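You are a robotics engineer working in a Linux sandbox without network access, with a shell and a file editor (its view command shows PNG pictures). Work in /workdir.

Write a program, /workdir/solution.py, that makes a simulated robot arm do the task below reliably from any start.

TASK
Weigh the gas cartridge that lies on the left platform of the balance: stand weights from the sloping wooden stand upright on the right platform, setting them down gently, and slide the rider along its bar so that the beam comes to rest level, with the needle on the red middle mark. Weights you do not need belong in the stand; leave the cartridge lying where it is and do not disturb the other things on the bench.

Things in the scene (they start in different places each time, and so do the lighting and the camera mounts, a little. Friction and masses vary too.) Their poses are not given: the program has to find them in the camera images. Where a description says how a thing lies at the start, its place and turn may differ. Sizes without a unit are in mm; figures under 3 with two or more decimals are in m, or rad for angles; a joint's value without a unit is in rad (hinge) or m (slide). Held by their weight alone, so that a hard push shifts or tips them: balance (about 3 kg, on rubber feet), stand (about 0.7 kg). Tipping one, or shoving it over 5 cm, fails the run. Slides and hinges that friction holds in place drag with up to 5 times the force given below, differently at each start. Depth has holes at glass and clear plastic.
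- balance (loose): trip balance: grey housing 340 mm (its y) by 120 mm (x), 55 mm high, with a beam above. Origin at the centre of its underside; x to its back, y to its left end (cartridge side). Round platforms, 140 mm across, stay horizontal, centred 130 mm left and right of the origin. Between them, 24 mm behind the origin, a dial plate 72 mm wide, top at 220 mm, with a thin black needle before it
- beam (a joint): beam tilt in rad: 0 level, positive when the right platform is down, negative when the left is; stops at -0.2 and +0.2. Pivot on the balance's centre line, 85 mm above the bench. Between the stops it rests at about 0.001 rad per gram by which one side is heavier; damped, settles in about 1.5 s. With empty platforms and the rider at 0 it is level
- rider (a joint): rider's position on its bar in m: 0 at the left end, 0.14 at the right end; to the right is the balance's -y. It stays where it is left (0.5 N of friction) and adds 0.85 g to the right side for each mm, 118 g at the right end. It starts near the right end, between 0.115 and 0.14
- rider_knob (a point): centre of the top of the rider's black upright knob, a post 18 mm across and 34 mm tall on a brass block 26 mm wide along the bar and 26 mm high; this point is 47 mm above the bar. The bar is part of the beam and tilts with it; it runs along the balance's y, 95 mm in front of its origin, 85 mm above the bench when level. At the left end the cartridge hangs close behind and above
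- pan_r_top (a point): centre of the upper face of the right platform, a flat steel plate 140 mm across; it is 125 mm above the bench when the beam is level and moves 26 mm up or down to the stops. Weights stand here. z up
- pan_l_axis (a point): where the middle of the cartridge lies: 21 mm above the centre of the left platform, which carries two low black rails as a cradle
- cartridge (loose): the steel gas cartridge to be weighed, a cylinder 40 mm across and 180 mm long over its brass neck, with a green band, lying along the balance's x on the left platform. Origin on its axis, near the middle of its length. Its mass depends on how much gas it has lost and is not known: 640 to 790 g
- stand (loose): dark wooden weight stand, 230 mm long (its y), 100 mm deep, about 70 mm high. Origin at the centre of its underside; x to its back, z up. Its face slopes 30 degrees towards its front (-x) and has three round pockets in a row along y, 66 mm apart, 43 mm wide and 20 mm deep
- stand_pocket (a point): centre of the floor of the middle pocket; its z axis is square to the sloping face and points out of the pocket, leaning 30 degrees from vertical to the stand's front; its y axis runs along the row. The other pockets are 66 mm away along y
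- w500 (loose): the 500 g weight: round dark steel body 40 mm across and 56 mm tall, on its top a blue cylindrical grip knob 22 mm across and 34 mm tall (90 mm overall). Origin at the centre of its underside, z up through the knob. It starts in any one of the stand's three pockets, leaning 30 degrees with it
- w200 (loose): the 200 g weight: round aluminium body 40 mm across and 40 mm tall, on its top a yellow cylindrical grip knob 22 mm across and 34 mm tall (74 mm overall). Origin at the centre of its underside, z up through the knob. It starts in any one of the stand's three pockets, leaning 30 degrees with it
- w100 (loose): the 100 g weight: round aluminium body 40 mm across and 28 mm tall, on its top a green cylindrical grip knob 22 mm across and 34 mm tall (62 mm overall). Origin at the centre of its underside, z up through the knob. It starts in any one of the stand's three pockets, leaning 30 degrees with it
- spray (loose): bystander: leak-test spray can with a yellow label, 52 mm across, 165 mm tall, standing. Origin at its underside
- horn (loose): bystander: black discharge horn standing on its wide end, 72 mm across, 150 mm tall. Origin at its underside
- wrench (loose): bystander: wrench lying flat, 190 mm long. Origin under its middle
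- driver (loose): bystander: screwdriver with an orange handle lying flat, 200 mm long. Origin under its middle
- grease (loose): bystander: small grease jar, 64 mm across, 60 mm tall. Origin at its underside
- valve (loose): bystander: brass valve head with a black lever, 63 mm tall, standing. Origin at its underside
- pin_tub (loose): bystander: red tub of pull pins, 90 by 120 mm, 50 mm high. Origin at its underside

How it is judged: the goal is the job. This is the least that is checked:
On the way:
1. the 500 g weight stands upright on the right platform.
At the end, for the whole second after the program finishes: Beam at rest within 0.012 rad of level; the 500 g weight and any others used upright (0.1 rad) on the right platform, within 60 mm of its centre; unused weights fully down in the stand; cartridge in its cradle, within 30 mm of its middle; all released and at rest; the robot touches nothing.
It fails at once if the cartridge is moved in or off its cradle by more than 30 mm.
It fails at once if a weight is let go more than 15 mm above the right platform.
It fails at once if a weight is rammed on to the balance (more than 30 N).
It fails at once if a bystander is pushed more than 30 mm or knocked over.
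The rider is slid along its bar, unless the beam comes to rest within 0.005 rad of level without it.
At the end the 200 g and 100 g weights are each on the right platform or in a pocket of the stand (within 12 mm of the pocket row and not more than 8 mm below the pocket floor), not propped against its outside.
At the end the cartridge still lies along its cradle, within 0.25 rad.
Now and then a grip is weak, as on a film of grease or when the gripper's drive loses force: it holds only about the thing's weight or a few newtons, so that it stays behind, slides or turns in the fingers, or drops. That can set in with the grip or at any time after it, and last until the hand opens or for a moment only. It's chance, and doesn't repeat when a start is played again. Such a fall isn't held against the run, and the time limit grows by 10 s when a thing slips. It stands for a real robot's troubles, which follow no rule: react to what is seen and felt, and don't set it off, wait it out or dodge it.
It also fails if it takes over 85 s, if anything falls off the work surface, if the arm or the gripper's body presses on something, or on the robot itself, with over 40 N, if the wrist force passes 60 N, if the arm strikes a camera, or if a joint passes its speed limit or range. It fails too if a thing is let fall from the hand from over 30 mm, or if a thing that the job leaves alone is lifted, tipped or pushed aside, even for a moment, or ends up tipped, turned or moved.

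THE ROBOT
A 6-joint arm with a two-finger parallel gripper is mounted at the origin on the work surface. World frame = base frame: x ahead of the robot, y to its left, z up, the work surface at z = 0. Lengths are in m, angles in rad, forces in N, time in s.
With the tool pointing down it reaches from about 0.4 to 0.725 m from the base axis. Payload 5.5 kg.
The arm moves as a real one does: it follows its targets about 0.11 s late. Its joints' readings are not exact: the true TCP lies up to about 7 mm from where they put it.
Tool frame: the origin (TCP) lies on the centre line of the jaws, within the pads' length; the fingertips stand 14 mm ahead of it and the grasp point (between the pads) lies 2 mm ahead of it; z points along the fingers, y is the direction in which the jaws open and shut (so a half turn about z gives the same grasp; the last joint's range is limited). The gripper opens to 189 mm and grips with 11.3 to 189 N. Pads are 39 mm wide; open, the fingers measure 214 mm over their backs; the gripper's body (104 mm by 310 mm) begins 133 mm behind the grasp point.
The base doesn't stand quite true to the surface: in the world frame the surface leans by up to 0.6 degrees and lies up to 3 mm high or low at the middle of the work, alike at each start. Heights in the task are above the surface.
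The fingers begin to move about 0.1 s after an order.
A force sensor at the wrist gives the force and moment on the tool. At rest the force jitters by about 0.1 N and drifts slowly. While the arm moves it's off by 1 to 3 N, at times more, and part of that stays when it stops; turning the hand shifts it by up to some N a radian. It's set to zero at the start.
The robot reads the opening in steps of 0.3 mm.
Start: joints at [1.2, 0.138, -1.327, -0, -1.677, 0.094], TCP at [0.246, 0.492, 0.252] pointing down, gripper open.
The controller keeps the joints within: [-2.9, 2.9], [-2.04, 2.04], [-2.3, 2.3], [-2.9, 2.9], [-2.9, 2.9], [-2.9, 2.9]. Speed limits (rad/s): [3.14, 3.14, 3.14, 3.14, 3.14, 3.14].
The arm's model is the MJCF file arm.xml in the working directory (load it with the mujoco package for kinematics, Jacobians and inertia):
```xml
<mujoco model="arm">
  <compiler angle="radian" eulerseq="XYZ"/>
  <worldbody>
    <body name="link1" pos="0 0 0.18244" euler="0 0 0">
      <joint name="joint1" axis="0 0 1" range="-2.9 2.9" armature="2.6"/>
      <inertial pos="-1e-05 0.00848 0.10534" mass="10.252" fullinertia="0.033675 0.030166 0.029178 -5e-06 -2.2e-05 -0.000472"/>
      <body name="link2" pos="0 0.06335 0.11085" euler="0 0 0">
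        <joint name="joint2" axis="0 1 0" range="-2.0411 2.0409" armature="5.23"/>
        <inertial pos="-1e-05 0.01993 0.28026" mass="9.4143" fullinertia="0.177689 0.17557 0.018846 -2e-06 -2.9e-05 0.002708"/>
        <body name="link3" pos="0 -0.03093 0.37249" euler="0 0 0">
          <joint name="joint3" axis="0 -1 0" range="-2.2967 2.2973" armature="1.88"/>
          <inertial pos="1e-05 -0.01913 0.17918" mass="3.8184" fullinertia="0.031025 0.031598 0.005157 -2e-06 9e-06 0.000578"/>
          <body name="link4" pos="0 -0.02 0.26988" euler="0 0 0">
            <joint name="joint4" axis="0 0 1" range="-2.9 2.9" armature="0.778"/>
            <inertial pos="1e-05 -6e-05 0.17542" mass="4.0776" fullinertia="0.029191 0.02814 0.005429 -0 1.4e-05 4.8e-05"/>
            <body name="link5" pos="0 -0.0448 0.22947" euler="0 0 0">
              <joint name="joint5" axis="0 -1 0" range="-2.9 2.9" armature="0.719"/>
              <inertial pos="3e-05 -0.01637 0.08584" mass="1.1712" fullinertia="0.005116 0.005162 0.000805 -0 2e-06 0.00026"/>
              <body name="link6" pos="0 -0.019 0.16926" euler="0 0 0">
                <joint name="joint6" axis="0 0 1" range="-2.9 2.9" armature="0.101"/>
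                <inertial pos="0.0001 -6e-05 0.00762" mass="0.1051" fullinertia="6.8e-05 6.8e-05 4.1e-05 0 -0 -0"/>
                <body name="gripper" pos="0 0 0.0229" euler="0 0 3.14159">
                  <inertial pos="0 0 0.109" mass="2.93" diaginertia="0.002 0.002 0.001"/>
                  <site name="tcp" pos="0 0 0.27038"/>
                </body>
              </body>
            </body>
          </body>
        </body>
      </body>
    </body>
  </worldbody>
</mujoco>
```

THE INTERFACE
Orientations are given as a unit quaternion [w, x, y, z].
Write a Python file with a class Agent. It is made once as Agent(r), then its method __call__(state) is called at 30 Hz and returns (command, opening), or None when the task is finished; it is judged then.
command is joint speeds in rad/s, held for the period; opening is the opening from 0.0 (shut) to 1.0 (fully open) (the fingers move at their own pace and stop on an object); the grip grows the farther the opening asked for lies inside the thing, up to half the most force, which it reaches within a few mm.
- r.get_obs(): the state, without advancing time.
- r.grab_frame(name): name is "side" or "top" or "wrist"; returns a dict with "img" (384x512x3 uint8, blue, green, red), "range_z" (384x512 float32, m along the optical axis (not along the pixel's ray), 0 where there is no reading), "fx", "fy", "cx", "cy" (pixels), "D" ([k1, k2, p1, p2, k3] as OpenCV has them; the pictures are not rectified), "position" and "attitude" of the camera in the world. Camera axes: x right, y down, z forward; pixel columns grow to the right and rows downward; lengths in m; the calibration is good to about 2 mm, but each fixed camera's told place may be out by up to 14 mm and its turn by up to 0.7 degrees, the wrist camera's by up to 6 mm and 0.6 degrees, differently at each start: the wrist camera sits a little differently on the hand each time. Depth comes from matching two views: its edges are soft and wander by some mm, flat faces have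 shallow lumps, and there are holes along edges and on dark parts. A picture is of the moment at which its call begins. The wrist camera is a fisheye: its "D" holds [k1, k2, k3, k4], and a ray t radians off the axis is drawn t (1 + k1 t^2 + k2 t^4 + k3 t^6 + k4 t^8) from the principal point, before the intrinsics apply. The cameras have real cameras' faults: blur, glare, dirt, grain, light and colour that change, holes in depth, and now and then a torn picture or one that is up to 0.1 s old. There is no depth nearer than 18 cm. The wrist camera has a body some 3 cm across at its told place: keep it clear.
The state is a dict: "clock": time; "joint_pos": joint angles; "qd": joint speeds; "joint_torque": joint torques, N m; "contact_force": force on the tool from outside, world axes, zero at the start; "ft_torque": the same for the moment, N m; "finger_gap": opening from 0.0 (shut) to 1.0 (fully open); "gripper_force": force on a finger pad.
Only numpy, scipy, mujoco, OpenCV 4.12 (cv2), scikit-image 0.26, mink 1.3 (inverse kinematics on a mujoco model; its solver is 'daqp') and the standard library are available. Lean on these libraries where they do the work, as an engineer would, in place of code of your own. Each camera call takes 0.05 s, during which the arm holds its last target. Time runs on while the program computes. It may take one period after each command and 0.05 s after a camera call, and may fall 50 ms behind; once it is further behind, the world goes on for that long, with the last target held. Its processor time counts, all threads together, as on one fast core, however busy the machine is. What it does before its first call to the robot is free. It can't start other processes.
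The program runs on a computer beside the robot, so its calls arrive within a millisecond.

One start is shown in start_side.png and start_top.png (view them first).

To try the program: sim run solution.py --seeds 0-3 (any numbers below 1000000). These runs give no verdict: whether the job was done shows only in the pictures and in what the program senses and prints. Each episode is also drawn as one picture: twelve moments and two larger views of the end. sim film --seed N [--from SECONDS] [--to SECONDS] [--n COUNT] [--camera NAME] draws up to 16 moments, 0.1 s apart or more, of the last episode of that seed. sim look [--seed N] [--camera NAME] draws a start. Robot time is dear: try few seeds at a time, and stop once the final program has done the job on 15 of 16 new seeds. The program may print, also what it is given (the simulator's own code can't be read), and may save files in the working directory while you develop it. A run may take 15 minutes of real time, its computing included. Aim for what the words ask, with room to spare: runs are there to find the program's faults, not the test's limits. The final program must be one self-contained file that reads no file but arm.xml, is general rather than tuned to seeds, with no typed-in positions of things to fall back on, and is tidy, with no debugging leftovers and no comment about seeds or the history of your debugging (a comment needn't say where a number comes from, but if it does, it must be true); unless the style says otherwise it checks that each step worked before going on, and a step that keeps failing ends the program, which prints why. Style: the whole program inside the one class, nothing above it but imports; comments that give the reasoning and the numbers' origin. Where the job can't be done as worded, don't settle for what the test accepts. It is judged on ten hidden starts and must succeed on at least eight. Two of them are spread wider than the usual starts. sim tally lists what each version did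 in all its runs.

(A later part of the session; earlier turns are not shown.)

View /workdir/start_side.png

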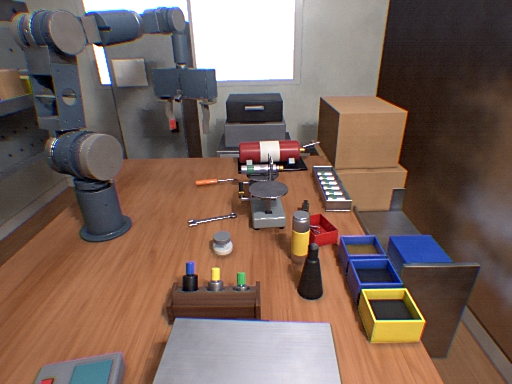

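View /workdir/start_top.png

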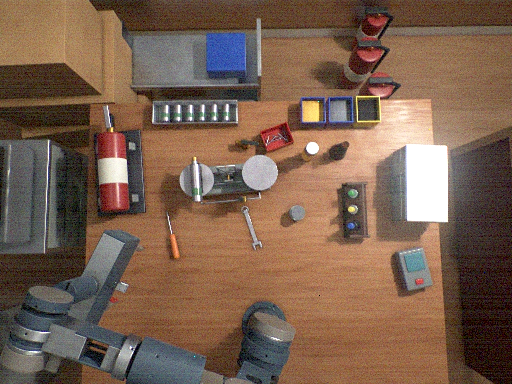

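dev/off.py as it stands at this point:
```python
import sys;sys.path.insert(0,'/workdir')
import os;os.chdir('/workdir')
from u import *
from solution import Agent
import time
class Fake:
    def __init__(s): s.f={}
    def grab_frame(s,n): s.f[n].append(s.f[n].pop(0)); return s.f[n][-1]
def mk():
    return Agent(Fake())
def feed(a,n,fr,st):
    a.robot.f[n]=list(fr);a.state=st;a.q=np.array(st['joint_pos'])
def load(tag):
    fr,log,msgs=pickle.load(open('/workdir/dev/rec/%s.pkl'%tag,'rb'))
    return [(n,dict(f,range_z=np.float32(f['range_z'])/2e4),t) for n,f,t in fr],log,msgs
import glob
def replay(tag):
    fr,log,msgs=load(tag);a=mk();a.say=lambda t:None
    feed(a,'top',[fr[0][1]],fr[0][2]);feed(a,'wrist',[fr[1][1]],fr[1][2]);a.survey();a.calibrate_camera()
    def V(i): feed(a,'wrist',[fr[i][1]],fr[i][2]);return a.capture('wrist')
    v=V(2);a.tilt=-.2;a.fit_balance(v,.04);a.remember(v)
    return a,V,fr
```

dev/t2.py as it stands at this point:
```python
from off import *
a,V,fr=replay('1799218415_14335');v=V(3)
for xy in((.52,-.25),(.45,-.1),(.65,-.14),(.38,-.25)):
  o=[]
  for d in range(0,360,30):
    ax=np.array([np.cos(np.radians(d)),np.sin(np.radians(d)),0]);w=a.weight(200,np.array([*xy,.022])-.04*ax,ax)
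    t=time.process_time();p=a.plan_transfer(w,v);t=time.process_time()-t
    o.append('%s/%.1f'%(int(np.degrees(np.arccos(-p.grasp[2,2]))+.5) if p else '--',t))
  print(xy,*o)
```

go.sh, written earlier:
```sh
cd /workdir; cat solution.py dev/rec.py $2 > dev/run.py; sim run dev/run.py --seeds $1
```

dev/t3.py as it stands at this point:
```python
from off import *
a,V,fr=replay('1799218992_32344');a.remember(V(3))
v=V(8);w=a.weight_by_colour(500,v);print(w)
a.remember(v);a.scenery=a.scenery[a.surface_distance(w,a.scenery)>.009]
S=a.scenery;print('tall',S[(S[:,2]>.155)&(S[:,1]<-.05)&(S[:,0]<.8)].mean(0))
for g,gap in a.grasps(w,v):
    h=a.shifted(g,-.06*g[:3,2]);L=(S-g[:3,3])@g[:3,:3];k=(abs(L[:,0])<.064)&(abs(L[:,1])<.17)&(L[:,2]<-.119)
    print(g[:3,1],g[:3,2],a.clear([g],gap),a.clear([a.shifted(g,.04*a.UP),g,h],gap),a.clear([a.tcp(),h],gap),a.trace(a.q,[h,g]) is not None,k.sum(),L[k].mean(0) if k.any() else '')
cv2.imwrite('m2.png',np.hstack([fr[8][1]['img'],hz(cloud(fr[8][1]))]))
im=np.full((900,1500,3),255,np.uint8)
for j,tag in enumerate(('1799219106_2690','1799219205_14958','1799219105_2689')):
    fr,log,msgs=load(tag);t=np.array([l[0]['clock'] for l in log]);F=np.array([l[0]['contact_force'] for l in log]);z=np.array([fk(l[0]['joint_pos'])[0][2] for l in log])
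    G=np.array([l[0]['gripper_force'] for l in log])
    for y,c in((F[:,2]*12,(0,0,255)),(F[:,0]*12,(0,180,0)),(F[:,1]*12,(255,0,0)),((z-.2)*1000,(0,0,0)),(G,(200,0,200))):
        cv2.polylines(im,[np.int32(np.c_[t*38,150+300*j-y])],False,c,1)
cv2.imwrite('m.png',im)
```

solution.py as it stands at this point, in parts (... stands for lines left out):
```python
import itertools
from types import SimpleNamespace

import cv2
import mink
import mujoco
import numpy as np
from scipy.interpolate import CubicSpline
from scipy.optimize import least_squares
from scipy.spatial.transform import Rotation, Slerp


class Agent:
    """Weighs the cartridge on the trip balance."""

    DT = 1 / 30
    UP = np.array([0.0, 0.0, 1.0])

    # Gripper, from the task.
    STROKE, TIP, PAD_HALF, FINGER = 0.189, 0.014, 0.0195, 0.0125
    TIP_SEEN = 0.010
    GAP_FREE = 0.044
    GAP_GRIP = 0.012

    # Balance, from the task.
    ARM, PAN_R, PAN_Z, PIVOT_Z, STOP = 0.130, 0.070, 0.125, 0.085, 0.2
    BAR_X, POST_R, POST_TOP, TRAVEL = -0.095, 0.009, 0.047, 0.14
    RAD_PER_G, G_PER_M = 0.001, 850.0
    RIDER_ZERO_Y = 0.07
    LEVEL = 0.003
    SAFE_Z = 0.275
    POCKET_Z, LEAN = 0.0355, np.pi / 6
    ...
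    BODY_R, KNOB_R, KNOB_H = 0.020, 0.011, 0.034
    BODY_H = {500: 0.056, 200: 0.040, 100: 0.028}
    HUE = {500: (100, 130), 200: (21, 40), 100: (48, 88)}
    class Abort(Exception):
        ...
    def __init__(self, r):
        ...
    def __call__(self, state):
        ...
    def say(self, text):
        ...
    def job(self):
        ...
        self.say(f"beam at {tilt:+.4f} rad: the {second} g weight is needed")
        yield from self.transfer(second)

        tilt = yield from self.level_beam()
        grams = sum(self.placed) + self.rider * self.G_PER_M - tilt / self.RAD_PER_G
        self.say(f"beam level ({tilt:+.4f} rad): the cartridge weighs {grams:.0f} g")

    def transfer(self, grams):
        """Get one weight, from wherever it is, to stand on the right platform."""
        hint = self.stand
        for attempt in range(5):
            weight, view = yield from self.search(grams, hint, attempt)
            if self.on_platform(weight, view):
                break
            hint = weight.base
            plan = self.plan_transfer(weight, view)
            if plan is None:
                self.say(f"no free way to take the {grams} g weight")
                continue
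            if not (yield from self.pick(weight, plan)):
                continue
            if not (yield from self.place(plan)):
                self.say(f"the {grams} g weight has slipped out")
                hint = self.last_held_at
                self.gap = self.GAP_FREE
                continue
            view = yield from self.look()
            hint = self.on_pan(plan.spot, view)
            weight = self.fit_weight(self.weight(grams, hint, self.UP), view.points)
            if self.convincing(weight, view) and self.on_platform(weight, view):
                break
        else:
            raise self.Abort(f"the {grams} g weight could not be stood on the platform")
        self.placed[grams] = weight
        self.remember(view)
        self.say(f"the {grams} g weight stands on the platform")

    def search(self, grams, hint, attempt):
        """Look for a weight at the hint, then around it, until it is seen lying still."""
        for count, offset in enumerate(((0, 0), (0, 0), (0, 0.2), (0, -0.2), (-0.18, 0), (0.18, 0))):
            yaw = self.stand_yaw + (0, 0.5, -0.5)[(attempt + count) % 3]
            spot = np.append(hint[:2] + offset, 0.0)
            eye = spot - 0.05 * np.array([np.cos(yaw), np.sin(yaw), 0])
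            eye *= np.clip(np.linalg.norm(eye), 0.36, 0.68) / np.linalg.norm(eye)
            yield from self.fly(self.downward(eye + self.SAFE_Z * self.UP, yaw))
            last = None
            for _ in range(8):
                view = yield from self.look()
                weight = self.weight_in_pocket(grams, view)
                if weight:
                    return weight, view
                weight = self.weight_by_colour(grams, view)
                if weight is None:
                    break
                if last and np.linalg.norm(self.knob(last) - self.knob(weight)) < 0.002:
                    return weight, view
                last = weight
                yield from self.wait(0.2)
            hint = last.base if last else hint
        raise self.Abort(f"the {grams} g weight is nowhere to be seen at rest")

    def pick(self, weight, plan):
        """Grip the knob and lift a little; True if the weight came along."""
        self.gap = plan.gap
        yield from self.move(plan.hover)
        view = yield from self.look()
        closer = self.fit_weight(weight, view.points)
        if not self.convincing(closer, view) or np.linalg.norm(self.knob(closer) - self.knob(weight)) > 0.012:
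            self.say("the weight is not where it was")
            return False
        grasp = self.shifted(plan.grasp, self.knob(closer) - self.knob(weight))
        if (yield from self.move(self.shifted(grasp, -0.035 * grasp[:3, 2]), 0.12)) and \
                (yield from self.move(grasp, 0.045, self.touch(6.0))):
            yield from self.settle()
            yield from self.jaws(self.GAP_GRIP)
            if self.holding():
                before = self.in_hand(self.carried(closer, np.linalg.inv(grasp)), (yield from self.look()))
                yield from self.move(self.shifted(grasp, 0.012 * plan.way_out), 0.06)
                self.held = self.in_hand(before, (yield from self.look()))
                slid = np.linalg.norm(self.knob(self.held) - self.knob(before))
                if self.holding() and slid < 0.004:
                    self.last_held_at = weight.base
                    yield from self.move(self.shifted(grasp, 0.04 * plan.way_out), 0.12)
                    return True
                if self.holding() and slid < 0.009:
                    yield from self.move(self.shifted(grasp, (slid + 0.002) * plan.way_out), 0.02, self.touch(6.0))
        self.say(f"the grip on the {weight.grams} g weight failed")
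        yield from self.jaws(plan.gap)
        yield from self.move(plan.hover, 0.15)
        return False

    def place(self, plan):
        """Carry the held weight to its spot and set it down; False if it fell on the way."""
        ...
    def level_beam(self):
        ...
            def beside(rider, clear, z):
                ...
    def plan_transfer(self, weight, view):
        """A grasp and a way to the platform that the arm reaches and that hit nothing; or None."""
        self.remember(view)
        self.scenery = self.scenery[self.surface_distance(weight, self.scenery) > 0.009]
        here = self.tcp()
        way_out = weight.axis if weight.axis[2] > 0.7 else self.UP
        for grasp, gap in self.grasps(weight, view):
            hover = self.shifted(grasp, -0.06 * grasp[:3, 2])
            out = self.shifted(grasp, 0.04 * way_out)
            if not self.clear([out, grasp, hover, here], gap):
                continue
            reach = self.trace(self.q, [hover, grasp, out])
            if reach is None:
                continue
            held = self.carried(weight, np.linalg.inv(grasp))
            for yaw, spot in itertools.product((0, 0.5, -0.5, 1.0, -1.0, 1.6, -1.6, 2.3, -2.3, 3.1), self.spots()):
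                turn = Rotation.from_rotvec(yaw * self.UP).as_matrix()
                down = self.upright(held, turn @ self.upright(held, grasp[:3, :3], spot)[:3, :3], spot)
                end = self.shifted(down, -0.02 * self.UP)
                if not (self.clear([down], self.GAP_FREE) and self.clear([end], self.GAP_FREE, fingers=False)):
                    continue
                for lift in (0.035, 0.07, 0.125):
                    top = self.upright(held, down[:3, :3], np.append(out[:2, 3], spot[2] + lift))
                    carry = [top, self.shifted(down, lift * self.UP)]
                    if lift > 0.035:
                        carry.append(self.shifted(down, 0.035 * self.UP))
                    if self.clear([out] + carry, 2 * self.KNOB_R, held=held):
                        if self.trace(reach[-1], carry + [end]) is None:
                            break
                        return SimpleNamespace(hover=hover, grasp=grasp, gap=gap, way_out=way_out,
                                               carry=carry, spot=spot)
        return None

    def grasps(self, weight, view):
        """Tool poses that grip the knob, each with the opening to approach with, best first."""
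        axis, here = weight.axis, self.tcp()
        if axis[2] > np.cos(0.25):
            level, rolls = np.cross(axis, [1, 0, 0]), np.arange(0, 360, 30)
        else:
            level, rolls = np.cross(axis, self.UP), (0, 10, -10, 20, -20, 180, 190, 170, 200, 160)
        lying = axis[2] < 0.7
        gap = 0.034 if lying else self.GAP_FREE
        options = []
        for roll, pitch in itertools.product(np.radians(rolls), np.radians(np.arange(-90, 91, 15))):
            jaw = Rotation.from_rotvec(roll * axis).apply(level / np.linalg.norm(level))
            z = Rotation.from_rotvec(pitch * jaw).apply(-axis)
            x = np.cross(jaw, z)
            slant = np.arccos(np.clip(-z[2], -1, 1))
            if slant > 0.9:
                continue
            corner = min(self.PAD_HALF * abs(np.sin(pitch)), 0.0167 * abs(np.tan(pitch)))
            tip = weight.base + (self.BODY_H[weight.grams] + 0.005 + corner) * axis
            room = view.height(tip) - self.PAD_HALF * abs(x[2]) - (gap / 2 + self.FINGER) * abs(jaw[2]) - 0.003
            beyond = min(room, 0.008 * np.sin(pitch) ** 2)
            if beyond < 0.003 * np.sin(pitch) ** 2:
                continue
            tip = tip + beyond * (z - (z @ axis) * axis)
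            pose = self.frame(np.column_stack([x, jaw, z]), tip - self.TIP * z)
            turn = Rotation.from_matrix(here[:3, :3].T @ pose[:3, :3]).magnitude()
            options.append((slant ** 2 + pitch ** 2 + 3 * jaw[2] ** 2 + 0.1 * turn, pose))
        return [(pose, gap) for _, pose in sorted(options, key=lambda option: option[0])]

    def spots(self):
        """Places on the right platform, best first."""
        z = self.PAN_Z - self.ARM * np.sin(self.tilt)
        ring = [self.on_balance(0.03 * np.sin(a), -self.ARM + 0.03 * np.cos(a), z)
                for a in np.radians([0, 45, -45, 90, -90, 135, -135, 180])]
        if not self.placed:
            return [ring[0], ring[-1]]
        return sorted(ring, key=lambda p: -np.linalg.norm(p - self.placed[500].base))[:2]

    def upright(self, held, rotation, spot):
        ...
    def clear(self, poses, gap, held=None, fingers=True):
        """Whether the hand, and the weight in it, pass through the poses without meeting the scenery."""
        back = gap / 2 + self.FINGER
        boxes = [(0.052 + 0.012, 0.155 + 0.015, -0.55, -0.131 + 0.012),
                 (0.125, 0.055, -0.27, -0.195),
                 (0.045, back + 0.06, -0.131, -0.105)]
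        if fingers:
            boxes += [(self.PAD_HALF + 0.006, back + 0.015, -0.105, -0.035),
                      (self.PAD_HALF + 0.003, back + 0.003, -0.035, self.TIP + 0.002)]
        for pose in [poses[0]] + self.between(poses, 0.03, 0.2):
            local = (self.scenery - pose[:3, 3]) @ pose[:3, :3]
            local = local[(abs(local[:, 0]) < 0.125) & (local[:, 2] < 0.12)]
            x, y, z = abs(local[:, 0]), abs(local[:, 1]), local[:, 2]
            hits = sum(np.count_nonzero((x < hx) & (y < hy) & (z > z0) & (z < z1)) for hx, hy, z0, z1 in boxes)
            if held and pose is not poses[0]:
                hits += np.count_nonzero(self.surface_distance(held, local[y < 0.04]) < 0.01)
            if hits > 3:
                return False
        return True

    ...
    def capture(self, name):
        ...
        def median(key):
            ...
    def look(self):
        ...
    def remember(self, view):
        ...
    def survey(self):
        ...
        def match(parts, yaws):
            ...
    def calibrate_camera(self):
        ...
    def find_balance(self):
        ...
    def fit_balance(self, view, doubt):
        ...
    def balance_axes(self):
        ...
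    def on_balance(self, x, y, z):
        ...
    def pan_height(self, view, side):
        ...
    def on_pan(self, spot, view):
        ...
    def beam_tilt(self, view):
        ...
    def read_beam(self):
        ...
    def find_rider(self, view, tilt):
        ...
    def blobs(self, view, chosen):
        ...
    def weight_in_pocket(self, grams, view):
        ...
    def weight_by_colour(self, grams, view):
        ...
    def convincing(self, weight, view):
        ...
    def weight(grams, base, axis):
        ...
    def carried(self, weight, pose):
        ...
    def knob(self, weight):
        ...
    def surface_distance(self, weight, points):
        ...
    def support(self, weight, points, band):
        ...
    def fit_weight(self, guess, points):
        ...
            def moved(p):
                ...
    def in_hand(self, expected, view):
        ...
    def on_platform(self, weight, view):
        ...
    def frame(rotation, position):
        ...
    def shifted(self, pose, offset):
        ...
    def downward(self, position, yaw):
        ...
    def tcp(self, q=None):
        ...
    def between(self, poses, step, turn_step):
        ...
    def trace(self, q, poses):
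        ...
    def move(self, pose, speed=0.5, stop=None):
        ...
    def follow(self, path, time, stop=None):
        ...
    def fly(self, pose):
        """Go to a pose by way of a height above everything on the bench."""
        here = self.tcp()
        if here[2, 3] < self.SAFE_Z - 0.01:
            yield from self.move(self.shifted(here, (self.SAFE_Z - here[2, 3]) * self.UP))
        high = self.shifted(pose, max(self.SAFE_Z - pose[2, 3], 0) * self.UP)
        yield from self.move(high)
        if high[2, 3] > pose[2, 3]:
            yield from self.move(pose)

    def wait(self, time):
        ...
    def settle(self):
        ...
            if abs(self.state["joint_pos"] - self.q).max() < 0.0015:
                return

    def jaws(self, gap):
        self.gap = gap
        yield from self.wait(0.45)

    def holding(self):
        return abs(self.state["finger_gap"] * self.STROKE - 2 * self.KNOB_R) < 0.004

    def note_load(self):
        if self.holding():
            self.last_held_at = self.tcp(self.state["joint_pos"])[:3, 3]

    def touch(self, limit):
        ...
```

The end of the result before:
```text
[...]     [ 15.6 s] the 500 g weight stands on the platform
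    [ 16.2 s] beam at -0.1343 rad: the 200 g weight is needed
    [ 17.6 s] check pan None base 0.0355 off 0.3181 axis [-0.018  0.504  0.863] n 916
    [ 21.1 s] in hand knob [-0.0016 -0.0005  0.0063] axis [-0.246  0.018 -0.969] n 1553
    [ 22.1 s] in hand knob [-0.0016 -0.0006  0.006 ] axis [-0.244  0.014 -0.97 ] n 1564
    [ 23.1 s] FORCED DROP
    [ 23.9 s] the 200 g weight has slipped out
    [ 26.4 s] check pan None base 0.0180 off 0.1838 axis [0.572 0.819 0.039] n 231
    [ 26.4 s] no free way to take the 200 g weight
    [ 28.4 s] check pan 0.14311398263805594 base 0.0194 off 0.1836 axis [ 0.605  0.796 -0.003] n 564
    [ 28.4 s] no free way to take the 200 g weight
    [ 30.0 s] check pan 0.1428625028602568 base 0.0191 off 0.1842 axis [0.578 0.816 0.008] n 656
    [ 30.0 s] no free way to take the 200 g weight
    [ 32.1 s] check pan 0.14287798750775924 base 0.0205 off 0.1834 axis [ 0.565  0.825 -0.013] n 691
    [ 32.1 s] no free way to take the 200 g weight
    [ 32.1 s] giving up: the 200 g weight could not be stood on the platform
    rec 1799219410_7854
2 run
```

```bash
cd /workdir/dev; cat > t3.py <<'E'
from off import *
I=[]
for tag,ids in(('1799219323_1062',(8,-1)),('1799219363_1065',(-1,-14)),('1799219410_7854',(-1,-7))):
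    fr,log,msgs=load(tag);I+=[fr[i][1]['img'] for i in ids]
    if tag.endswith('1065'):print([m[2] for m in msgs[-8:]])
cv2.imwrite('m.png',np.vstack([np.hstack(I[0::2]),np.hstack(I[1::2])]))
E
python t3.py
```

View /workdir/m.png

```text
['pans None 0.13888365015047735', 'pans None 0.14095842010677215', 'pans None 0.14048362606604198', 'pans None 0.13928752135516564', 'pans None 0.1403236795036949', 'pans 0.11749310476289407 0.13954726441022602', 'pans None 0.13914951326767697', 'giving up: the beam does not come to rest']
```

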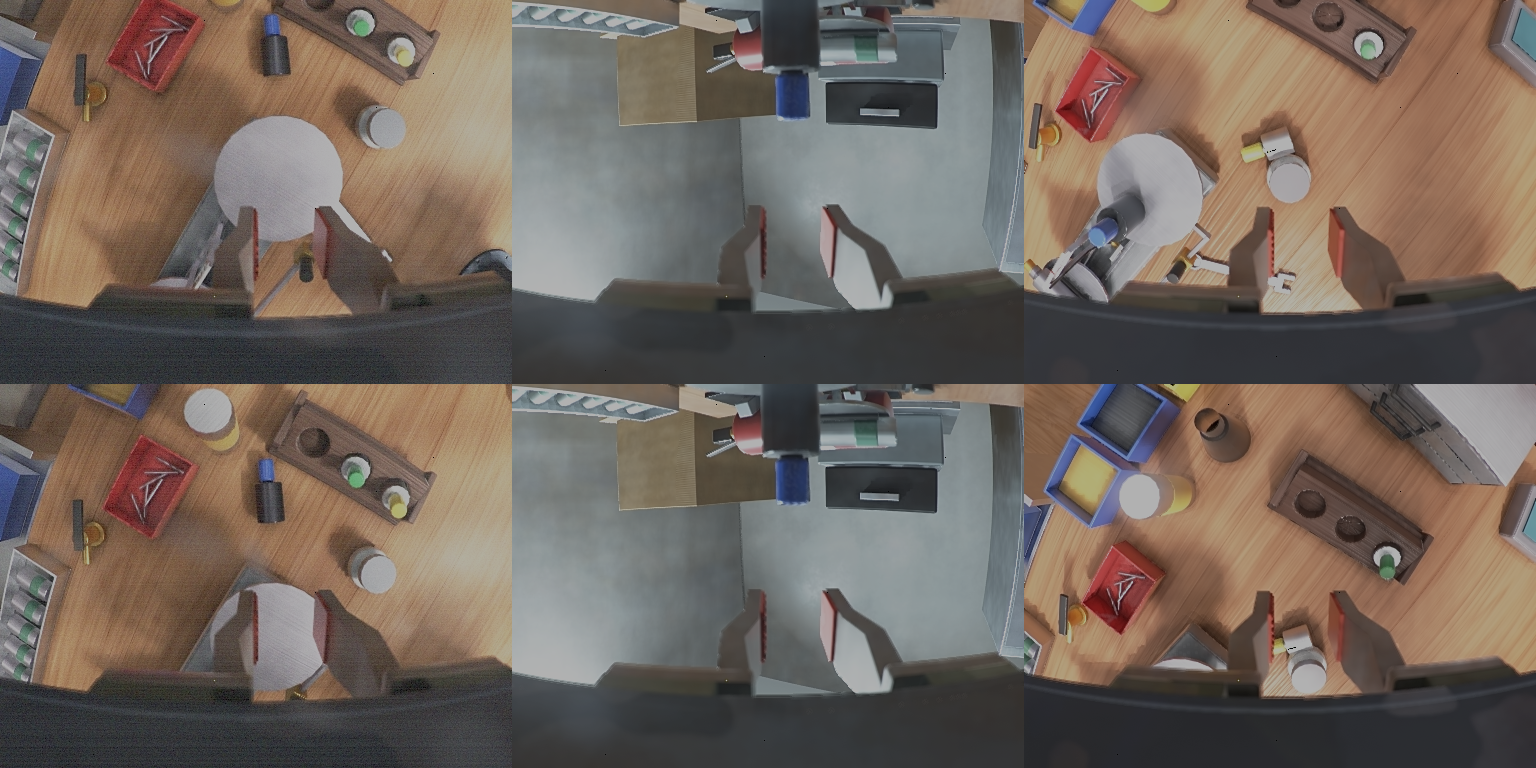

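```bash
cd /workdir; python - <<'E'
s=open('solution.py').read()
def rep(a,b):
    global s
    assert s.count(a)==1,(a,s.count(a)); s=s.replace(a,b)
def span(a,b,new):
    global s
    i=s.index(a);j=s.index(b,i);s=s[:i]+new+s[j:]
span("    def transfer(","    def pick(",'''    def transfer(self, grams):
        """Get one weight, from wherever it is, to stand on the right platform."""
        hint = self.stand
        for attempt in range(6):
            weight, view = yield from self.search(grams, hint, attempt)
            if self.on_platform(weight, view):
                break
            self.remember(view)
            self.scenery = self.scenery[self.surface_distance(weight, self.scenery) > 0.009]
            hint = weight.base
            plan = self.plan_transfer(weight, view)
            if plan is None:
                self.say(f"no free way to stand the {grams} g weight up from where it is")
                plan = self.plan_rescue(weight, view)
                if plan:
                    hint = yield from self.rescue(plan)
                continue
            if not (yield from self.pick(weight, plan)):
                continue
            if not (yield from self.place(plan)):
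                self.say(f"the {grams} g weight has slipped out")
                hint = self.last_held_at
                self.gap = self.GAP_FREE
                continue
            if self.tcp()[2, 2] > -np.cos(0.5):
                yield from self.fly(self.lookout(plan.spot, self.stand_yaw))
            view = yield from self.look()
            hint = self.on_pan(plan.spot, view)
            weight = self.fit_weight(self.weight(grams, hint, self.UP), view.points)
            if self.convincing(weight, view) and self.on_platform(weight, view):
                break
        else:
            raise self.Abort(f"the {grams} g weight could not be stood on the platform")
        self.placed[grams] = weight
        self.remember(view)
        self.say(f"the {grams} g weight stands on the platform")

    def search(self, grams, hint, attempt):
        """Look for a weight at the hint, then around it, until it is seen lying still."""
        spots = [hint + (x, y, 0) for x, y in ((0, 0), (0, 0.15), (0, 0), (0, -0.2), (-0.18, 0), (0.18, 0), (0, 0.35))]
        for count in range(8):
            spot = spots.pop(0) if spots else hint
            yield from self.fly(self.lookout(spot, self.stand_yaw + (0, 0.5, -0.5)[(attempt + count) % 3]))
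            view = yield from self.look()
            if weight := self.weight_in_pocket(grams, view):
                return weight, view
            if first := self.weight_by_colour(grams, view):
                if np.linalg.norm((first.base - spot)[:2]) < 0.07:
                    yield from self.wait(0.2)
                    view = yield from self.look()
                    weight = self.fit_weight(first, view.points)
                    if self.convincing(weight, view) and np.linalg.norm(self.knob(first) - self.knob(weight)) < 0.002:
                        return weight, view
                spots.insert(0, first.base)
        raise self.Abort(f"the {grams} g weight is nowhere to be seen at rest")

    def lookout(self, spot, yaw):
        """A pose from which the wrist camera sees the spot clear of the fingers."""
        position = spot[:2] - 0.05 * np.array([np.cos(yaw), np.sin(yaw)])
        position *= np.clip(np.linalg.norm(position), 0.36, 0.68) / np.linalg.norm(position)
        return self.downward(np.append(position, self.SAFE_Z), yaw)

    def rescue(self, plan):
        """Move a fallen weight, lying as it is, to open bench; returns where to look for it."""
        self.gap, self.last_held_at = plan.gap, plan.grasp[:3, 3]
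        yield from self.move(plan.hover)
        if (yield from self.move(plan.grasp, 0.045, self.touch(6.0))):
            yield from self.settle()
            yield from self.grip(plan.width)
            for pose in plan.carry:
                if self.holding():
                    yield from self.move(pose, 0.3, self.note_load)
            if self.holding():
                yield from self.move(plan.down, 0.04, self.touch(8.0))
                yield from self.settle()
            yield from self.jaws(plan.gap)
        yield from self.move(self.shifted(self.tcp(), -0.05 * self.tcp()[:3, 2]), 0.15)
        self.gap = self.GAP_FREE
        return self.last_held_at

''')
rep("""        self.remember(view)
        self.scenery = self.scenery[self.surface_distance(weight, self.scenery) > 0.009]
        here = self.tcp()
""","        here = self.tcp()\n")
rep("yield from self.jaws(self.GAP_GRIP)","yield from self.grip(2 * self.KNOB_R)")
rep("    GAP_GRIP = 0.012\n","")
rep("""    def holding(self):
        return abs(self.state["finger_gap"] * self.STROKE - 2 * self.KNOB_R) < 0.004""",'''    def grip(self, width):
        self.width = width
        yield from self.jaws(width - 0.01)

    def holding(self):
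        return abs(self.state["finger_gap"] * self.STROKE - self.width) < 0.004''')
rep("    def spots(",'''    def plan_rescue(self, weight, view):
        """A grasp of a lying weight across its body or end to end, and a way to open bench; or None."""
        if abs(weight.axis[2]) > 0.7:
            return None
        height = view.height(view.points)
        floor = view.points[(abs(height) < 0.002) & (abs(np.linalg.norm(view.points[:, :2], axis=1) - 0.45) < 0.06)][::40]
        if len(floor) == 0:
            return None
        low = KDTree(np.vstack([view.points[height > 0.004][::5], self.scenery])[:, :2]).query(floor[:, :2])[0]
        tall = KDTree(self.scenery[self.scenery[:, 2] > 0.13, :2]).query(floor[:, :2])[0]
        way = np.linalg.norm(floor - weight.base, axis=1)
        target = floor[np.argmax(3 * np.minimum(low, 0.08) + np.minimum(tall, 0.24) - 0.2 * way)]

        body = self.BODY_H[weight.grams]
        level = np.cross(weight.axis, self.UP) / np.linalg.norm(np.cross(weight.axis, self.UP))
        lowest = view.height(weight.base) + min(body * weight.axis[2], 0) - self.BODY_R * np.hypot(*weight.axis[:2])
        holds = ((level, 2 * self.BODY_R, body / 2), (weight.axis, body + self.KNOB_H, (body + self.KNOB_H) / 2))
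        for slant, (jaw, width, along), sign in itertools.product((0, 0.25, -0.25, 0.5, -0.5), holds, (1, -1)):
            z = Rotation.from_rotvec(slant * jaw).apply(jaw * jaw[2] - self.UP)
            z /= np.linalg.norm(z)
            tip = weight.base + along * weight.axis + 0.005 * z
            grasp = self.frame(np.column_stack([np.cross(sign * jaw, z), sign * jaw, z]), tip - self.TIP * z)
            hover, gap = self.shifted(grasp, -0.05 * z), width + 0.012
            down = self.shifted(grasp, np.append((target - tip)[:2], 0.002 - lowest))
            if not self.clear([grasp, hover, self.tcp()], gap):
                continue
            held = self.carried(weight, np.linalg.inv(grasp))
            for lift in (0.04, 0.09, 0.14, 0.19):
                up = self.shifted(grasp, lift * self.UP)
                carry = [up, self.frame(up[:3, :3], np.append(down[:2, 3], up[2, 3])), self.shifted(down, 0.02 * self.UP)]
                if self.clear([grasp] + carry + [down], width, held=held) and \\
                        self.trace(self.q, [hover, grasp] + carry + [down]) is not None:
                    return SimpleNamespace(hover=hover, grasp=grasp, gap=gap, width=width, carry=carry, down=down)
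        return None

    def spots(''')
rep("from scipy.spatial.transform","from scipy.spatial import KDTree\nfrom scipy.spatial.transform")
rep("(0.052 + 0.012, 0.155 + 0.015, -0.55, -0.131 + 0.012)","(0.052 + 0.008, 0.155 + 0.01, -0.55, -0.131 + 0.007)")
rep("local[y < 0.04]) < 0.01)","local[y < 0.06]) < 0.008)")
open('solution.py','w').write(s)
E
cd dev; sed -i 's/s.GAP_GRIP/0.012/' drop.py drop2.py; cat > t2.py <<'E'
from off import *
rng=np.random.default_rng(0)
for tag,i,g in(('1799219323_1062',8,500),('1799219410_7854',-1,200),('1799218992_32344',8,500)):
  a,V,fr=replay(tag);a.remember(V(3));v=V(i);w=a.weight_by_colour(g,v);a.remember(v);a.scenery=a.scenery[a.surface_distance(w,a.scenery)>.009]
  p=a.plan_transfer(w,v);r=a.plan_rescue(w,v);print(tag,p is not None,r and (r.width,r.grasp[:3,2],r.down[:3,3]))
  c=[0,0,0];T=0
  pan=a.on_balance(0,-.13,0)
  while sum(c)<25:
    d=rng.uniform(0,6.28);ax=np.array([np.cos(d),np.sin(d),0]);b=a.stand+(pan-a.stand)*rng.uniform(.1,.9)+np.append(rng.normal(0,.05,2),0);b[2]=.023
    w=a.weight(g,b,ax)
    S=a.scenery.copy();S[:,2]=np.minimum(S[:,2],.023)
    if (a.surface_distance(w,S)<.003).any():continue
    t=time.process_time();c[0 if a.plan_transfer(w,v) else 1 if a.plan_rescue(w,v) else 2]+=1;T=max(T,time.process_time()-t)
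  print('direct/rescue/none',c,T)
E
python t2.py
```

```text
1799219323_1062 False None
direct/rescue/none [4, 0, 21] 0.10819657799999982
1799219410_7854 False None
direct/rescue/none [18, 5, 2] 0.18596765899999923
1799218992_32344 False (0.04, array([ 0.,  0., -1.]), array([ 0.308 , -0.2655,  0.034 ]))
direct/rescue/none [24, 1, 0] 0.6528027229999989
```

```bash
cd /workdir/dev; cat > t3.py <<'E'
from off import *
im=np.full((800,1600,3),255,np.uint8)
for j,(tag,i,g) in enumerate((('1799219323_1062',8,500),('1799219410_7854',-1,200))):
  a,V,fr=replay(tag);a.remember(V(3));v=V(i);w=a.weight_by_colour(g,v);a.remember(v);a.scenery=a.scenery[a.surface_distance(w,a.scenery)>.009]
  S=a.scenery[np.argsort(a.scenery[:,2])];col=hz(S[None])[0]
  px=lambda p:(int(400+800*j-(p[1]+.15)*1200),int(400-(p[0]-.55)*1200))
  for p,c in zip(S,col):cv2.circle(im,px(p),2,c.tolist(),-1)
  cv2.line(im,px(w.base),px(a.knob(w)),(0,0,0),4)
  oc=a.clear
  def cl(poses,gap,**k):
    r=oc(poses,gap,**k);print(len(poses),gap,poses[0][:3,1],poses[0][:3,2],r,[oc([p],gap) for p in poses]);return r
  a.clear=cl;a.plan_rescue(w,v)
cv2.imwrite('m.png',im)
E
python t3.py
```

View /workdir/m.png

```text
3 0.052000000000000005 [-0.8425 -0.5388  0.    ] [ 0.  0. -1.] False [True, True, True]
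3 0.052000000000000005 [ 0.8425  0.5388 -0.    ] [ 0.  0. -1.] False [True, True, True]
3 0.102 [ 0.5387 -0.8424 -0.0155] [-0.0084  0.0131 -0.9999] False [False, True, True]
3 0.102 [-0.5387  0.8424  0.0155] [-0.0084  0.0131 -0.9999] False [False, True, True]
3 0.052000000000000005 [-0.8425 -0.5388  0.    ] [ 0.1333 -0.2084 -0.9689] False [False, True, True]
3 0.052000000000000005 [ 0.8425  0.5388 -0.    ] [ 0.1333 -0.2084 -0.9689] False [False, True, True]
3 0.102 [ 0.5387 -0.8424 -0.0155] [ 0.2003  0.146  -0.9688] False [False, False, True]
3 0.102 [-0.5387  0.8424  0.0155] [ 0.2003  0.146  -0.9688] False [False, False, True]
3 0.052000000000000005 [-0.8425 -0.5388  0.    ] [-0.1333  0.2084 -0.9689] False [False, False, True]
3 0.052000000000000005 [ 0.8425  0.5388 -0.    ] [-0.1333  0.2084 -0.9689] False [False, False, True]
3 0.102 [ 0.5387 -0.8424 -0.0155] [-0.2165 -0.1206 -0.9688] False [False, False, True]
3 0.102 [-0.5387  0.8424  0.0155] [-0.2165 -0.1206 -0.9688] False [False, False, True]
3 0.052000000000000005 [-0.8425 -0.5388  0.    ] [ 0.2583 -0.4039 -0.8776] False [False, False, True]
3 0.052000000000000005 [ 0.8425  0.5388 -0.    ] [ 0.2583 -0.4039 -0.8776] False [False, False, True]
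3 0.102 [ 0.5387 -0.8424 -0.0155] [ 0.3965  0.2698 -0.8775] False [False, False, True]
3 0.102 [-0.5387  0.8424  0.0155] [ 0.3965  0.2698 -0.8775] False [False, False, True]
3 0.052000000000000005 [-0.8425 -0.5388  0.    ] [-0.2583  0.4039 -0.8776] False [False, False, True]
3 0.052000000000000005 [ 0.8425  0.5388 -0.    ] [-0.2583  0.4039 -0.8776] False [False, False, True]
3 0.102 [ 0.5387 -0.8424 -0.0155] [-0.4112 -0.2468 -0.8775] False [False, False, True]
3 0.102 [-0.5387  0.8424  0.0155] [-0.4112 -0.2468 -0.8775] False [False, False, True]
3 0.052000000000000005 [ 0.8233 -0.5676  0.    ] [ 0.  0. -1.] False [False, True, True]
3 0.052000000000000005 [-0.8233  0.5676 -0.    ] [ 0.  0. -1.] False [False, True, True]
3 0.08600000000000001 [ 0.5675  0.8232 -0.0161] [-0.0091 -0.0132 -0.9999] False [False, False, True]
3 0.08600000000000001 [-0.5675 -0.8232  0.0161] [-0.0091 -0.0132 -0.9999] False [False, False, True]
3 0.052000000000000005 [ 0.8233 -0.5676  0.    ] [ 0.1404  0.2037 -0.9689] False [False, True, True]
3 0.052000000000000005 [-0.8233  0.5676 -0.    ] [ 0.1404  0.2037 -0.9689] False [False, True, True]
3 0.08600000000000001 [ 0.5675  0.8232 -0.0161] [-0.2125  0.1276 -0.9688] False [False, False, True]
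3 0.08600000000000001 [-0.5675 -0.8232  0.0161] [-0.2125  0.1276 -0.9688] False [False, False, True]
3 0.052000000000000005 [ 0.8233 -0.5676  0.    ] [-0.1404 -0.2037 -0.9689] False [False, False, True]
3 0.052000000000000005 [-0.8233  0.5676 -0.    ] [-0.1404 -0.2037 -0.9689] False [False, False, True]
3 0.08600000000000001 [ 0.5675  0.8232 -0.0161] [ 0.1948 -0.1533 -0.9688] False [False, False, True]
3 0.08600000000000001 [-0.5675 -0.8232  0.0161] [ 0.1948 -0.1533 -0.9688] False [False, False, True]
3 0.052000000000000005 [ 0.8233 -0.5676  0.    ] [ 0.2721  0.3947 -0.8776] False [False, True, True]
3 0.052000000000000005 [-0.8233  0.5676 -0.    ] [ 0.2721  0.3947 -0.8776] False [False, True, True]
3 0.08600000000000001 [ 0.5675  0.8232 -0.0161] [-0.4027  0.2605 -0.8775] False [False, True, True]
3 0.08600000000000001 [-0.5675 -0.8232  0.0161] [-0.4027  0.2605 -0.8775] False [False, True, True]
3 0.052000000000000005 [ 0.8233 -0.5676  0.    ] [-0.2721 -0.3947 -0.8776] False [False, False, True]
3 0.052000000000000005 [-0.8233  0.5676 -0.    ] [-0.2721 -0.3947 -0.8776] False [False, False, True]
3 0.08600000000000001 [ 0.5675  0.8232 -0.0161] [ 0.3867 -0.2838 -0.8775] False [False, False, True]
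3 0.08600000000000001 [-0.5675 -0.8232  0.0161] [ 0.3867 -0.2838 -0.8775] False [False, False, True]
```

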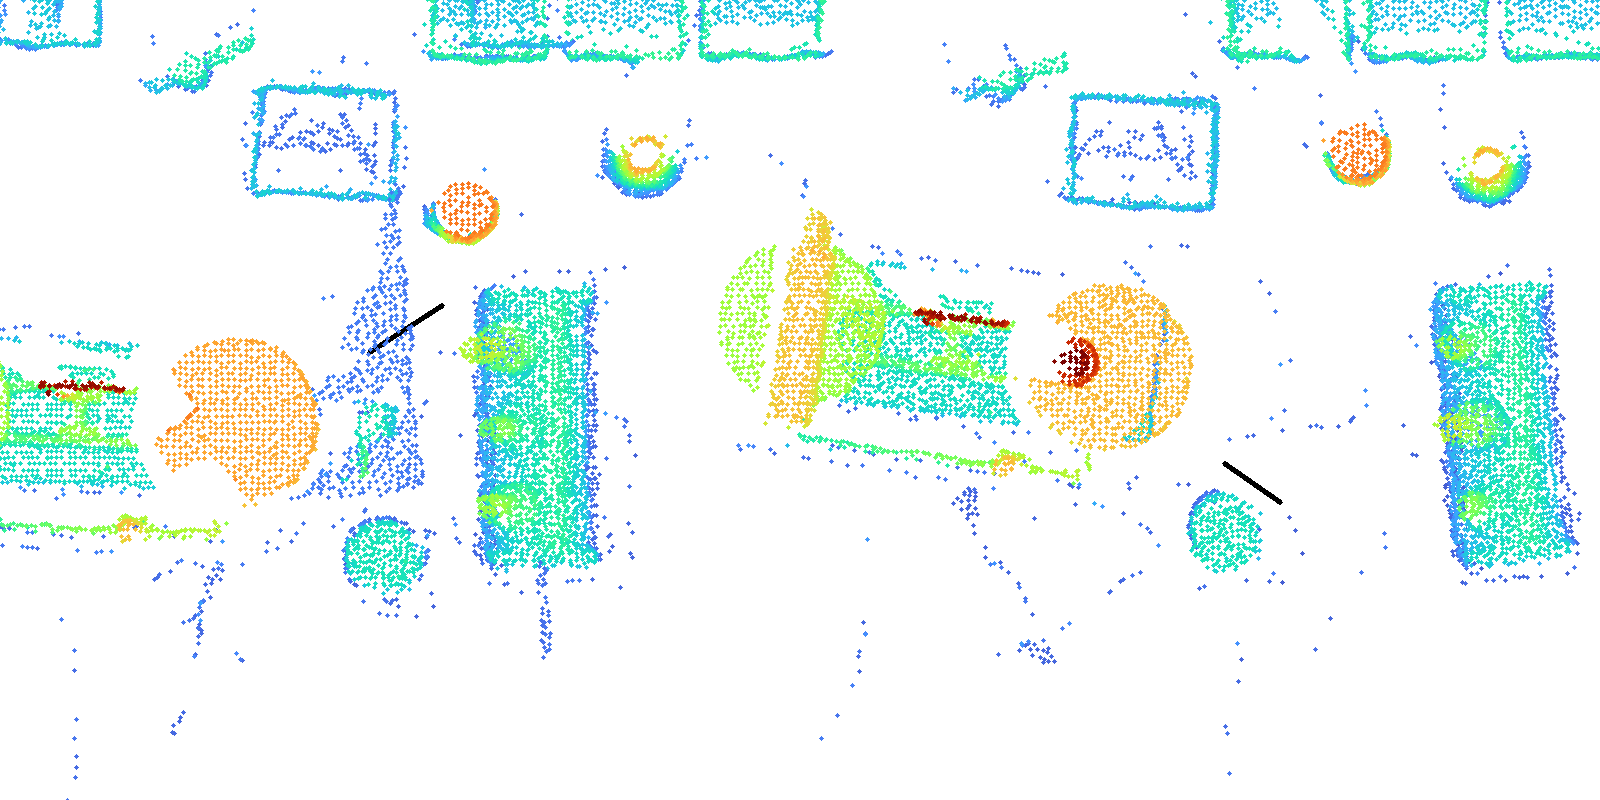

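```bash
cd /workdir; python - <<'E'
s=open('solution.py').read()
def rep(a,b):
    global s
    assert s.count(a)==1,(a,s.count(a)); s=s.replace(a,b)
rep('''        here = self.tcp()
        way_out''','''        way_out''')
rep('''            hover = self.shifted(grasp, -0.06 * grasp[:3, 2])
            out = self.shifted(grasp, 0.04 * way_out)
            if not self.clear([out, grasp, hover, here], gap):
                continue
            reach = self.trace(self.q, [hover, grasp, out])
''','''            out = self.shifted(grasp, 0.04 * way_out)
            approach = self.approach(grasp, gap)
            if approach is None or not self.clear([grasp, out], gap):
                continue
            reach = self.trace(self.q, approach + [grasp, out])
''')
rep("SimpleNamespace(hover=hover, grasp=grasp, gap=gap, way_out","SimpleNamespace(approach=approach, grasp=grasp, gap=gap, way_out")
rep("SimpleNamespace(hover=hover, grasp=grasp, gap=gap, width=width, carry=carry, down=down)","SimpleNamespace(approach=approach, grasp=grasp, gap=gap, width=width,\n                                           carry=carry, down=down)")
rep("hover, gap = self.shifted(grasp, -0.05 * z), width + 0.012","gap = width + 0.012")
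rep("            if not self.clear([grasp, hover, self.tcp()], gap):\n","            approach = self.approach(grasp, gap)\n            if approach is None:\n")
rep("self.trace(self.q, [hover, grasp] + carry","self.trace(self.q, approach + [grasp] + carry")
s=s.replace("        yield from self.move(plan.hover)\n","        for pose in plan.approach:\n            yield from self.move(pose)\n")
rep("self.move(plan.hover, 0.15)","self.move(plan.approach[-1], 0.15)")
rep("    def grasps(",'''    def approach(self, grasp, gap):
        """Poses that lead freely to 60 mm before the grasp, directly or from straight above; or None."""
        hover = self.shifted(grasp, -0.06 * grasp[:3, 2])
        above = self.shifted(hover, (self.SAFE_Z - hover[2, 3]) * self.UP)
        if self.clear([grasp, hover], gap):
            for poses in ([hover], [above, hover]):
                if self.clear([self.tcp()] + poses, gap):
                    return poses
        return None

    def grasps(''')
open('solution.py','w').write(s)
E
cd dev; sed -i "s/('1799219323_1062',8,500)/('1799219323_1062',-1,500)/" t2.py; python t2.py; cd ..;  F='pans\|span\|camera\|] balance\|] stand\|] rider\|drawn'; bash dev/go.sh 4,6,7 dev/drop.py | grep -v "$F"
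```

```text
1799219323_1062 False (0.04, array([ 0.,  0., -1.]), array([ 0.3073, -0.2404,  0.0348]))
direct/rescue/none [5, 6, 14] 0.2540703550000001
1799219410_7854 False None
direct/rescue/none [16, 8, 1] 0.38663012299999977
1799218992_32344 False (0.04, array([ 0.,  0., -1.]), array([ 0.308 , -0.2655,  0.034 ]))
direct/rescue/none [21, 4, 0] 0.7892809599999993
seed 4: ran (51.35 s, 0.42 s of it while the program computed)
  peaks (forces smoothed over 0.04 s; joint_speed as a share of its limit): {'wrist_N': 8.24, 'joint_speed': 0.48}
  printed:
    [  4.3 s] check pan None base 0.0363 off 0.4791 axis [0.113 0.504 0.856] n 1045
    [  8.1 s] in hand knob [-0.001   0.0005  0.0067] axis [-0.233  0.024 -0.972] n 1642
    [  9.4 s] in hand knob [-0.0011  0.0008  0.0068] axis [-0.223  0.032 -0.974] n 1791
    [ 11.5 s] FORCED DROP
    [ 13.3 s] the 500 g weight has slipped out
    [ 15.1 s] check pan None base 0.0197 off 0.2781 axis [0.733 0.68  0.001] n 942
    [ 19.5 s] in hand knob [0.0087 0.0003 0.0065] axis [-1.     0.017 -0.006] n 3204
    [ 20.3 s] in hand knob [ 0.0082 -0.0002  0.0059] axis [-1.     0.008 -0.018] n 3246
    [ 24.3 s] in hand knob [0.0093 0.0003 0.0067] axis [-1.     0.016 -0.003] n 2939
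    [ 29.2 s] check pan 0.13726406068065913 base 0.1370 off 0.0290 axis [-0.002  0.006  1.   ] n 994
    [ 29.2 s] the 500 g weight stands on the platform
    [ 29.8 s] beam at -0.0925 rad: the 100 g weight is needed
    [ 31.8 s] check pan None base 0.0356 off 0.4835 axis [0.092 0.493 0.865] n 719
    [ 35.5 s] in hand knob [-0.0012  0.0007  0.0068] axis [-0.249 -0.001 -0.968] n 1288
    [ 36.4 s] in hand knob [-0.0014  0.0002  0.0063] axis [-0.246 -0.008 -0.969] n 1287
    [ 40.5 s] in hand knob [-0.0009  0.0005  0.0068] axis [-0.255 -0.018 -0.967] n 1309
    [ 43.5 s] check pan 0.12435017604399856 base 0.1240 off 0.0296 axis [-0.    -0.016  1.   ] n 1055
    [ 43.5 s] the 100 g weight stands on the platform
    [ 46.0 s] beam at +0.0077 rad, rider at 119.8 mm
    [ 49.9 s] beam at +0.0005 rad, rider at 110.9 mm
    [ 49.9 s] beam level (+0.0005 rad): the cartridge weighs 694 g
    rec 1799219632_16748
seed 6: ran (45.15 s, 0.43 s of it while the program computed)
  peaks (forces smoothed over 0.04 s; joint_speed as a share of its limit): {'wrist_N': 8.38, 'joint_speed': 0.41}
  printed:
    [  3.8 s] check pan None base 0.0355 off 0.2536 axis [0.015 0.496 0.868] n 1164
    [  7.4 s] in hand knob [-0.0013  0.      0.0067] axis [-0.254  0.019 -0.967] n 1997
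    [  8.2 s] in hand knob [-0.0013 -0.0006  0.0062] axis [-0.245  0.017 -0.969] n 1980
    [ 10.1 s] FORCED DROP
    [ 10.9 s] the 500 g weight has slipped out
    [ 13.9 s] check pan 0.15113956065549827 base -0.0002 off 0.1130 axis [-0.017  0.011  1.   ] n 487
    [ 17.6 s] in hand knob [ 0.0004 -0.0002  0.0022] axis [ 0.012 -0.004 -1.   ] n 1384
    [ 18.4 s] in hand knob [ 0.0006 -0.0003  0.0018] axis [ 0.014  0.002 -1.   ] n 1465
    [ 20.9 s] in hand knob [ 0.0007 -0.0001  0.0023] axis [ 0.016 -0.001 -1.   ] n 1437
    [ 23.8 s] check pan 0.1322498031328207 base 0.1320 off 0.0284 axis [0.002 0.002 1.   ] n 954
    [ 23.8 s] the 500 g weight stands on the platform
    [ 24.4 s] beam at -0.0525 rad: the 100 g weight is needed
    [ 25.8 s] check pan None base 0.0352 off 0.2446 axis [-0.035  0.48   0.876] n 742
    [ 29.5 s] in hand knob [-0.0017 -0.0002  0.0068] axis [-0.265  0.005 -0.964] n 1370
    [ 30.8 s] in hand knob [-0.0018 -0.0002  0.0067] axis [-0.253  0.005 -0.967] n 1371
    [ 33.4 s] in hand knob [-0.0016 -0.0001  0.0069] axis [-0.255  0.003 -0.967] n 1340
    [ 36.8 s] check pan 0.11919276695617485 base 0.1190 off 0.0292 axis [-0.001 -0.012  1.   ] n 1105
    [ 36.8 s] the 100 g weight stands on the platform
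    [ 39.3 s] beam at +0.0483 rad, rider at 122.7 mm
    [ 43.6 s] beam at -0.0008 rad, rider at 65.9 mm
    [ 43.6 s] beam level (-0.0008 rad): the cartridge weighs 657 g
    rec 1799219627_16750
seed 7: ran (56.96 s, 0.74 s of it while the program computed)
  peaks (forces smoothed over 0.04 s; joint_speed as a share of its limit): {'wrist_N': 8.5, 'joint_speed': 0.49}
  printed:
    [  5.0 s] check pan None base 0.0353 off 0.5477 axis [0.044 0.494 0.868] n 1106
    [  8.9 s] in hand knob [-0.0014  0.0002  0.0072] axis [-0.265  0.002 -0.964] n 2072
    [  9.8 s] in hand knob [-0.0013  0.0003  0.0066] axis [-0.254  0.018 -0.967] n 2040
    [ 11.9 s] FORCED DROP
    [ 14.0 s] the 500 g weight has slipped out
    [ 18.1 s] check pan None base 0.0205 off 0.4015 axis [-0.983  0.182 -0.025] n 921
    [ 23.3 s] in hand knob [0.0069 0.0001 0.0066] axis [-1.     0.013 -0.025] n 3325
    [ 24.1 s] in hand knob [0.0083 0.     0.0062] axis [-0.999  0.006 -0.032] n 3417
    [ 29.2 s] in hand knob [ 0.0078 -0.0001  0.0069] axis [-1.     0.011 -0.027] n 3349
    [ 34.0 s] check pan 0.13629243499877455 base 0.1362 off 0.0300 axis [ 0.022 -0.021  1.   ] n 1029
    [ 34.0 s] the 500 g weight stands on the platform
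    [ 34.6 s] beam at -0.0833 rad: the 100 g weight is needed
    [ 36.9 s] check pan None base 0.0356 off 0.5475 axis [0.052 0.513 0.857] n 748
    [ 40.8 s] in hand knob [-0.0014  0.0008  0.0068] axis [-0.217  0.007 -0.976] n 1355
    [ 42.1 s] in hand knob [-0.0013  0.0005  0.0068] axis [-0.215  0.005 -0.977] n 1332
    [ 46.2 s] in hand knob [0.0012 0.0003 0.0119] axis [-0.249  0.021 -0.968] n 1379
    [ 48.9 s] check pan 0.12322154623743257 base 0.1228 off 0.0298 axis [ 0.003 -0.     1.   ] n 1088
    [ 48.9 s] the 100 g weight stands on the platform
    [ 51.4 s] beam at +0.0171 rad, rider at 134.9 mm
    [ 55.5 s] beam at +0.0003 rad, rider at 115.6 mm
    [ 55.5 s] beam level (+0.0003 rad): the cartridge weighs 698 g
    rec 1799219635_16749
3 run
```

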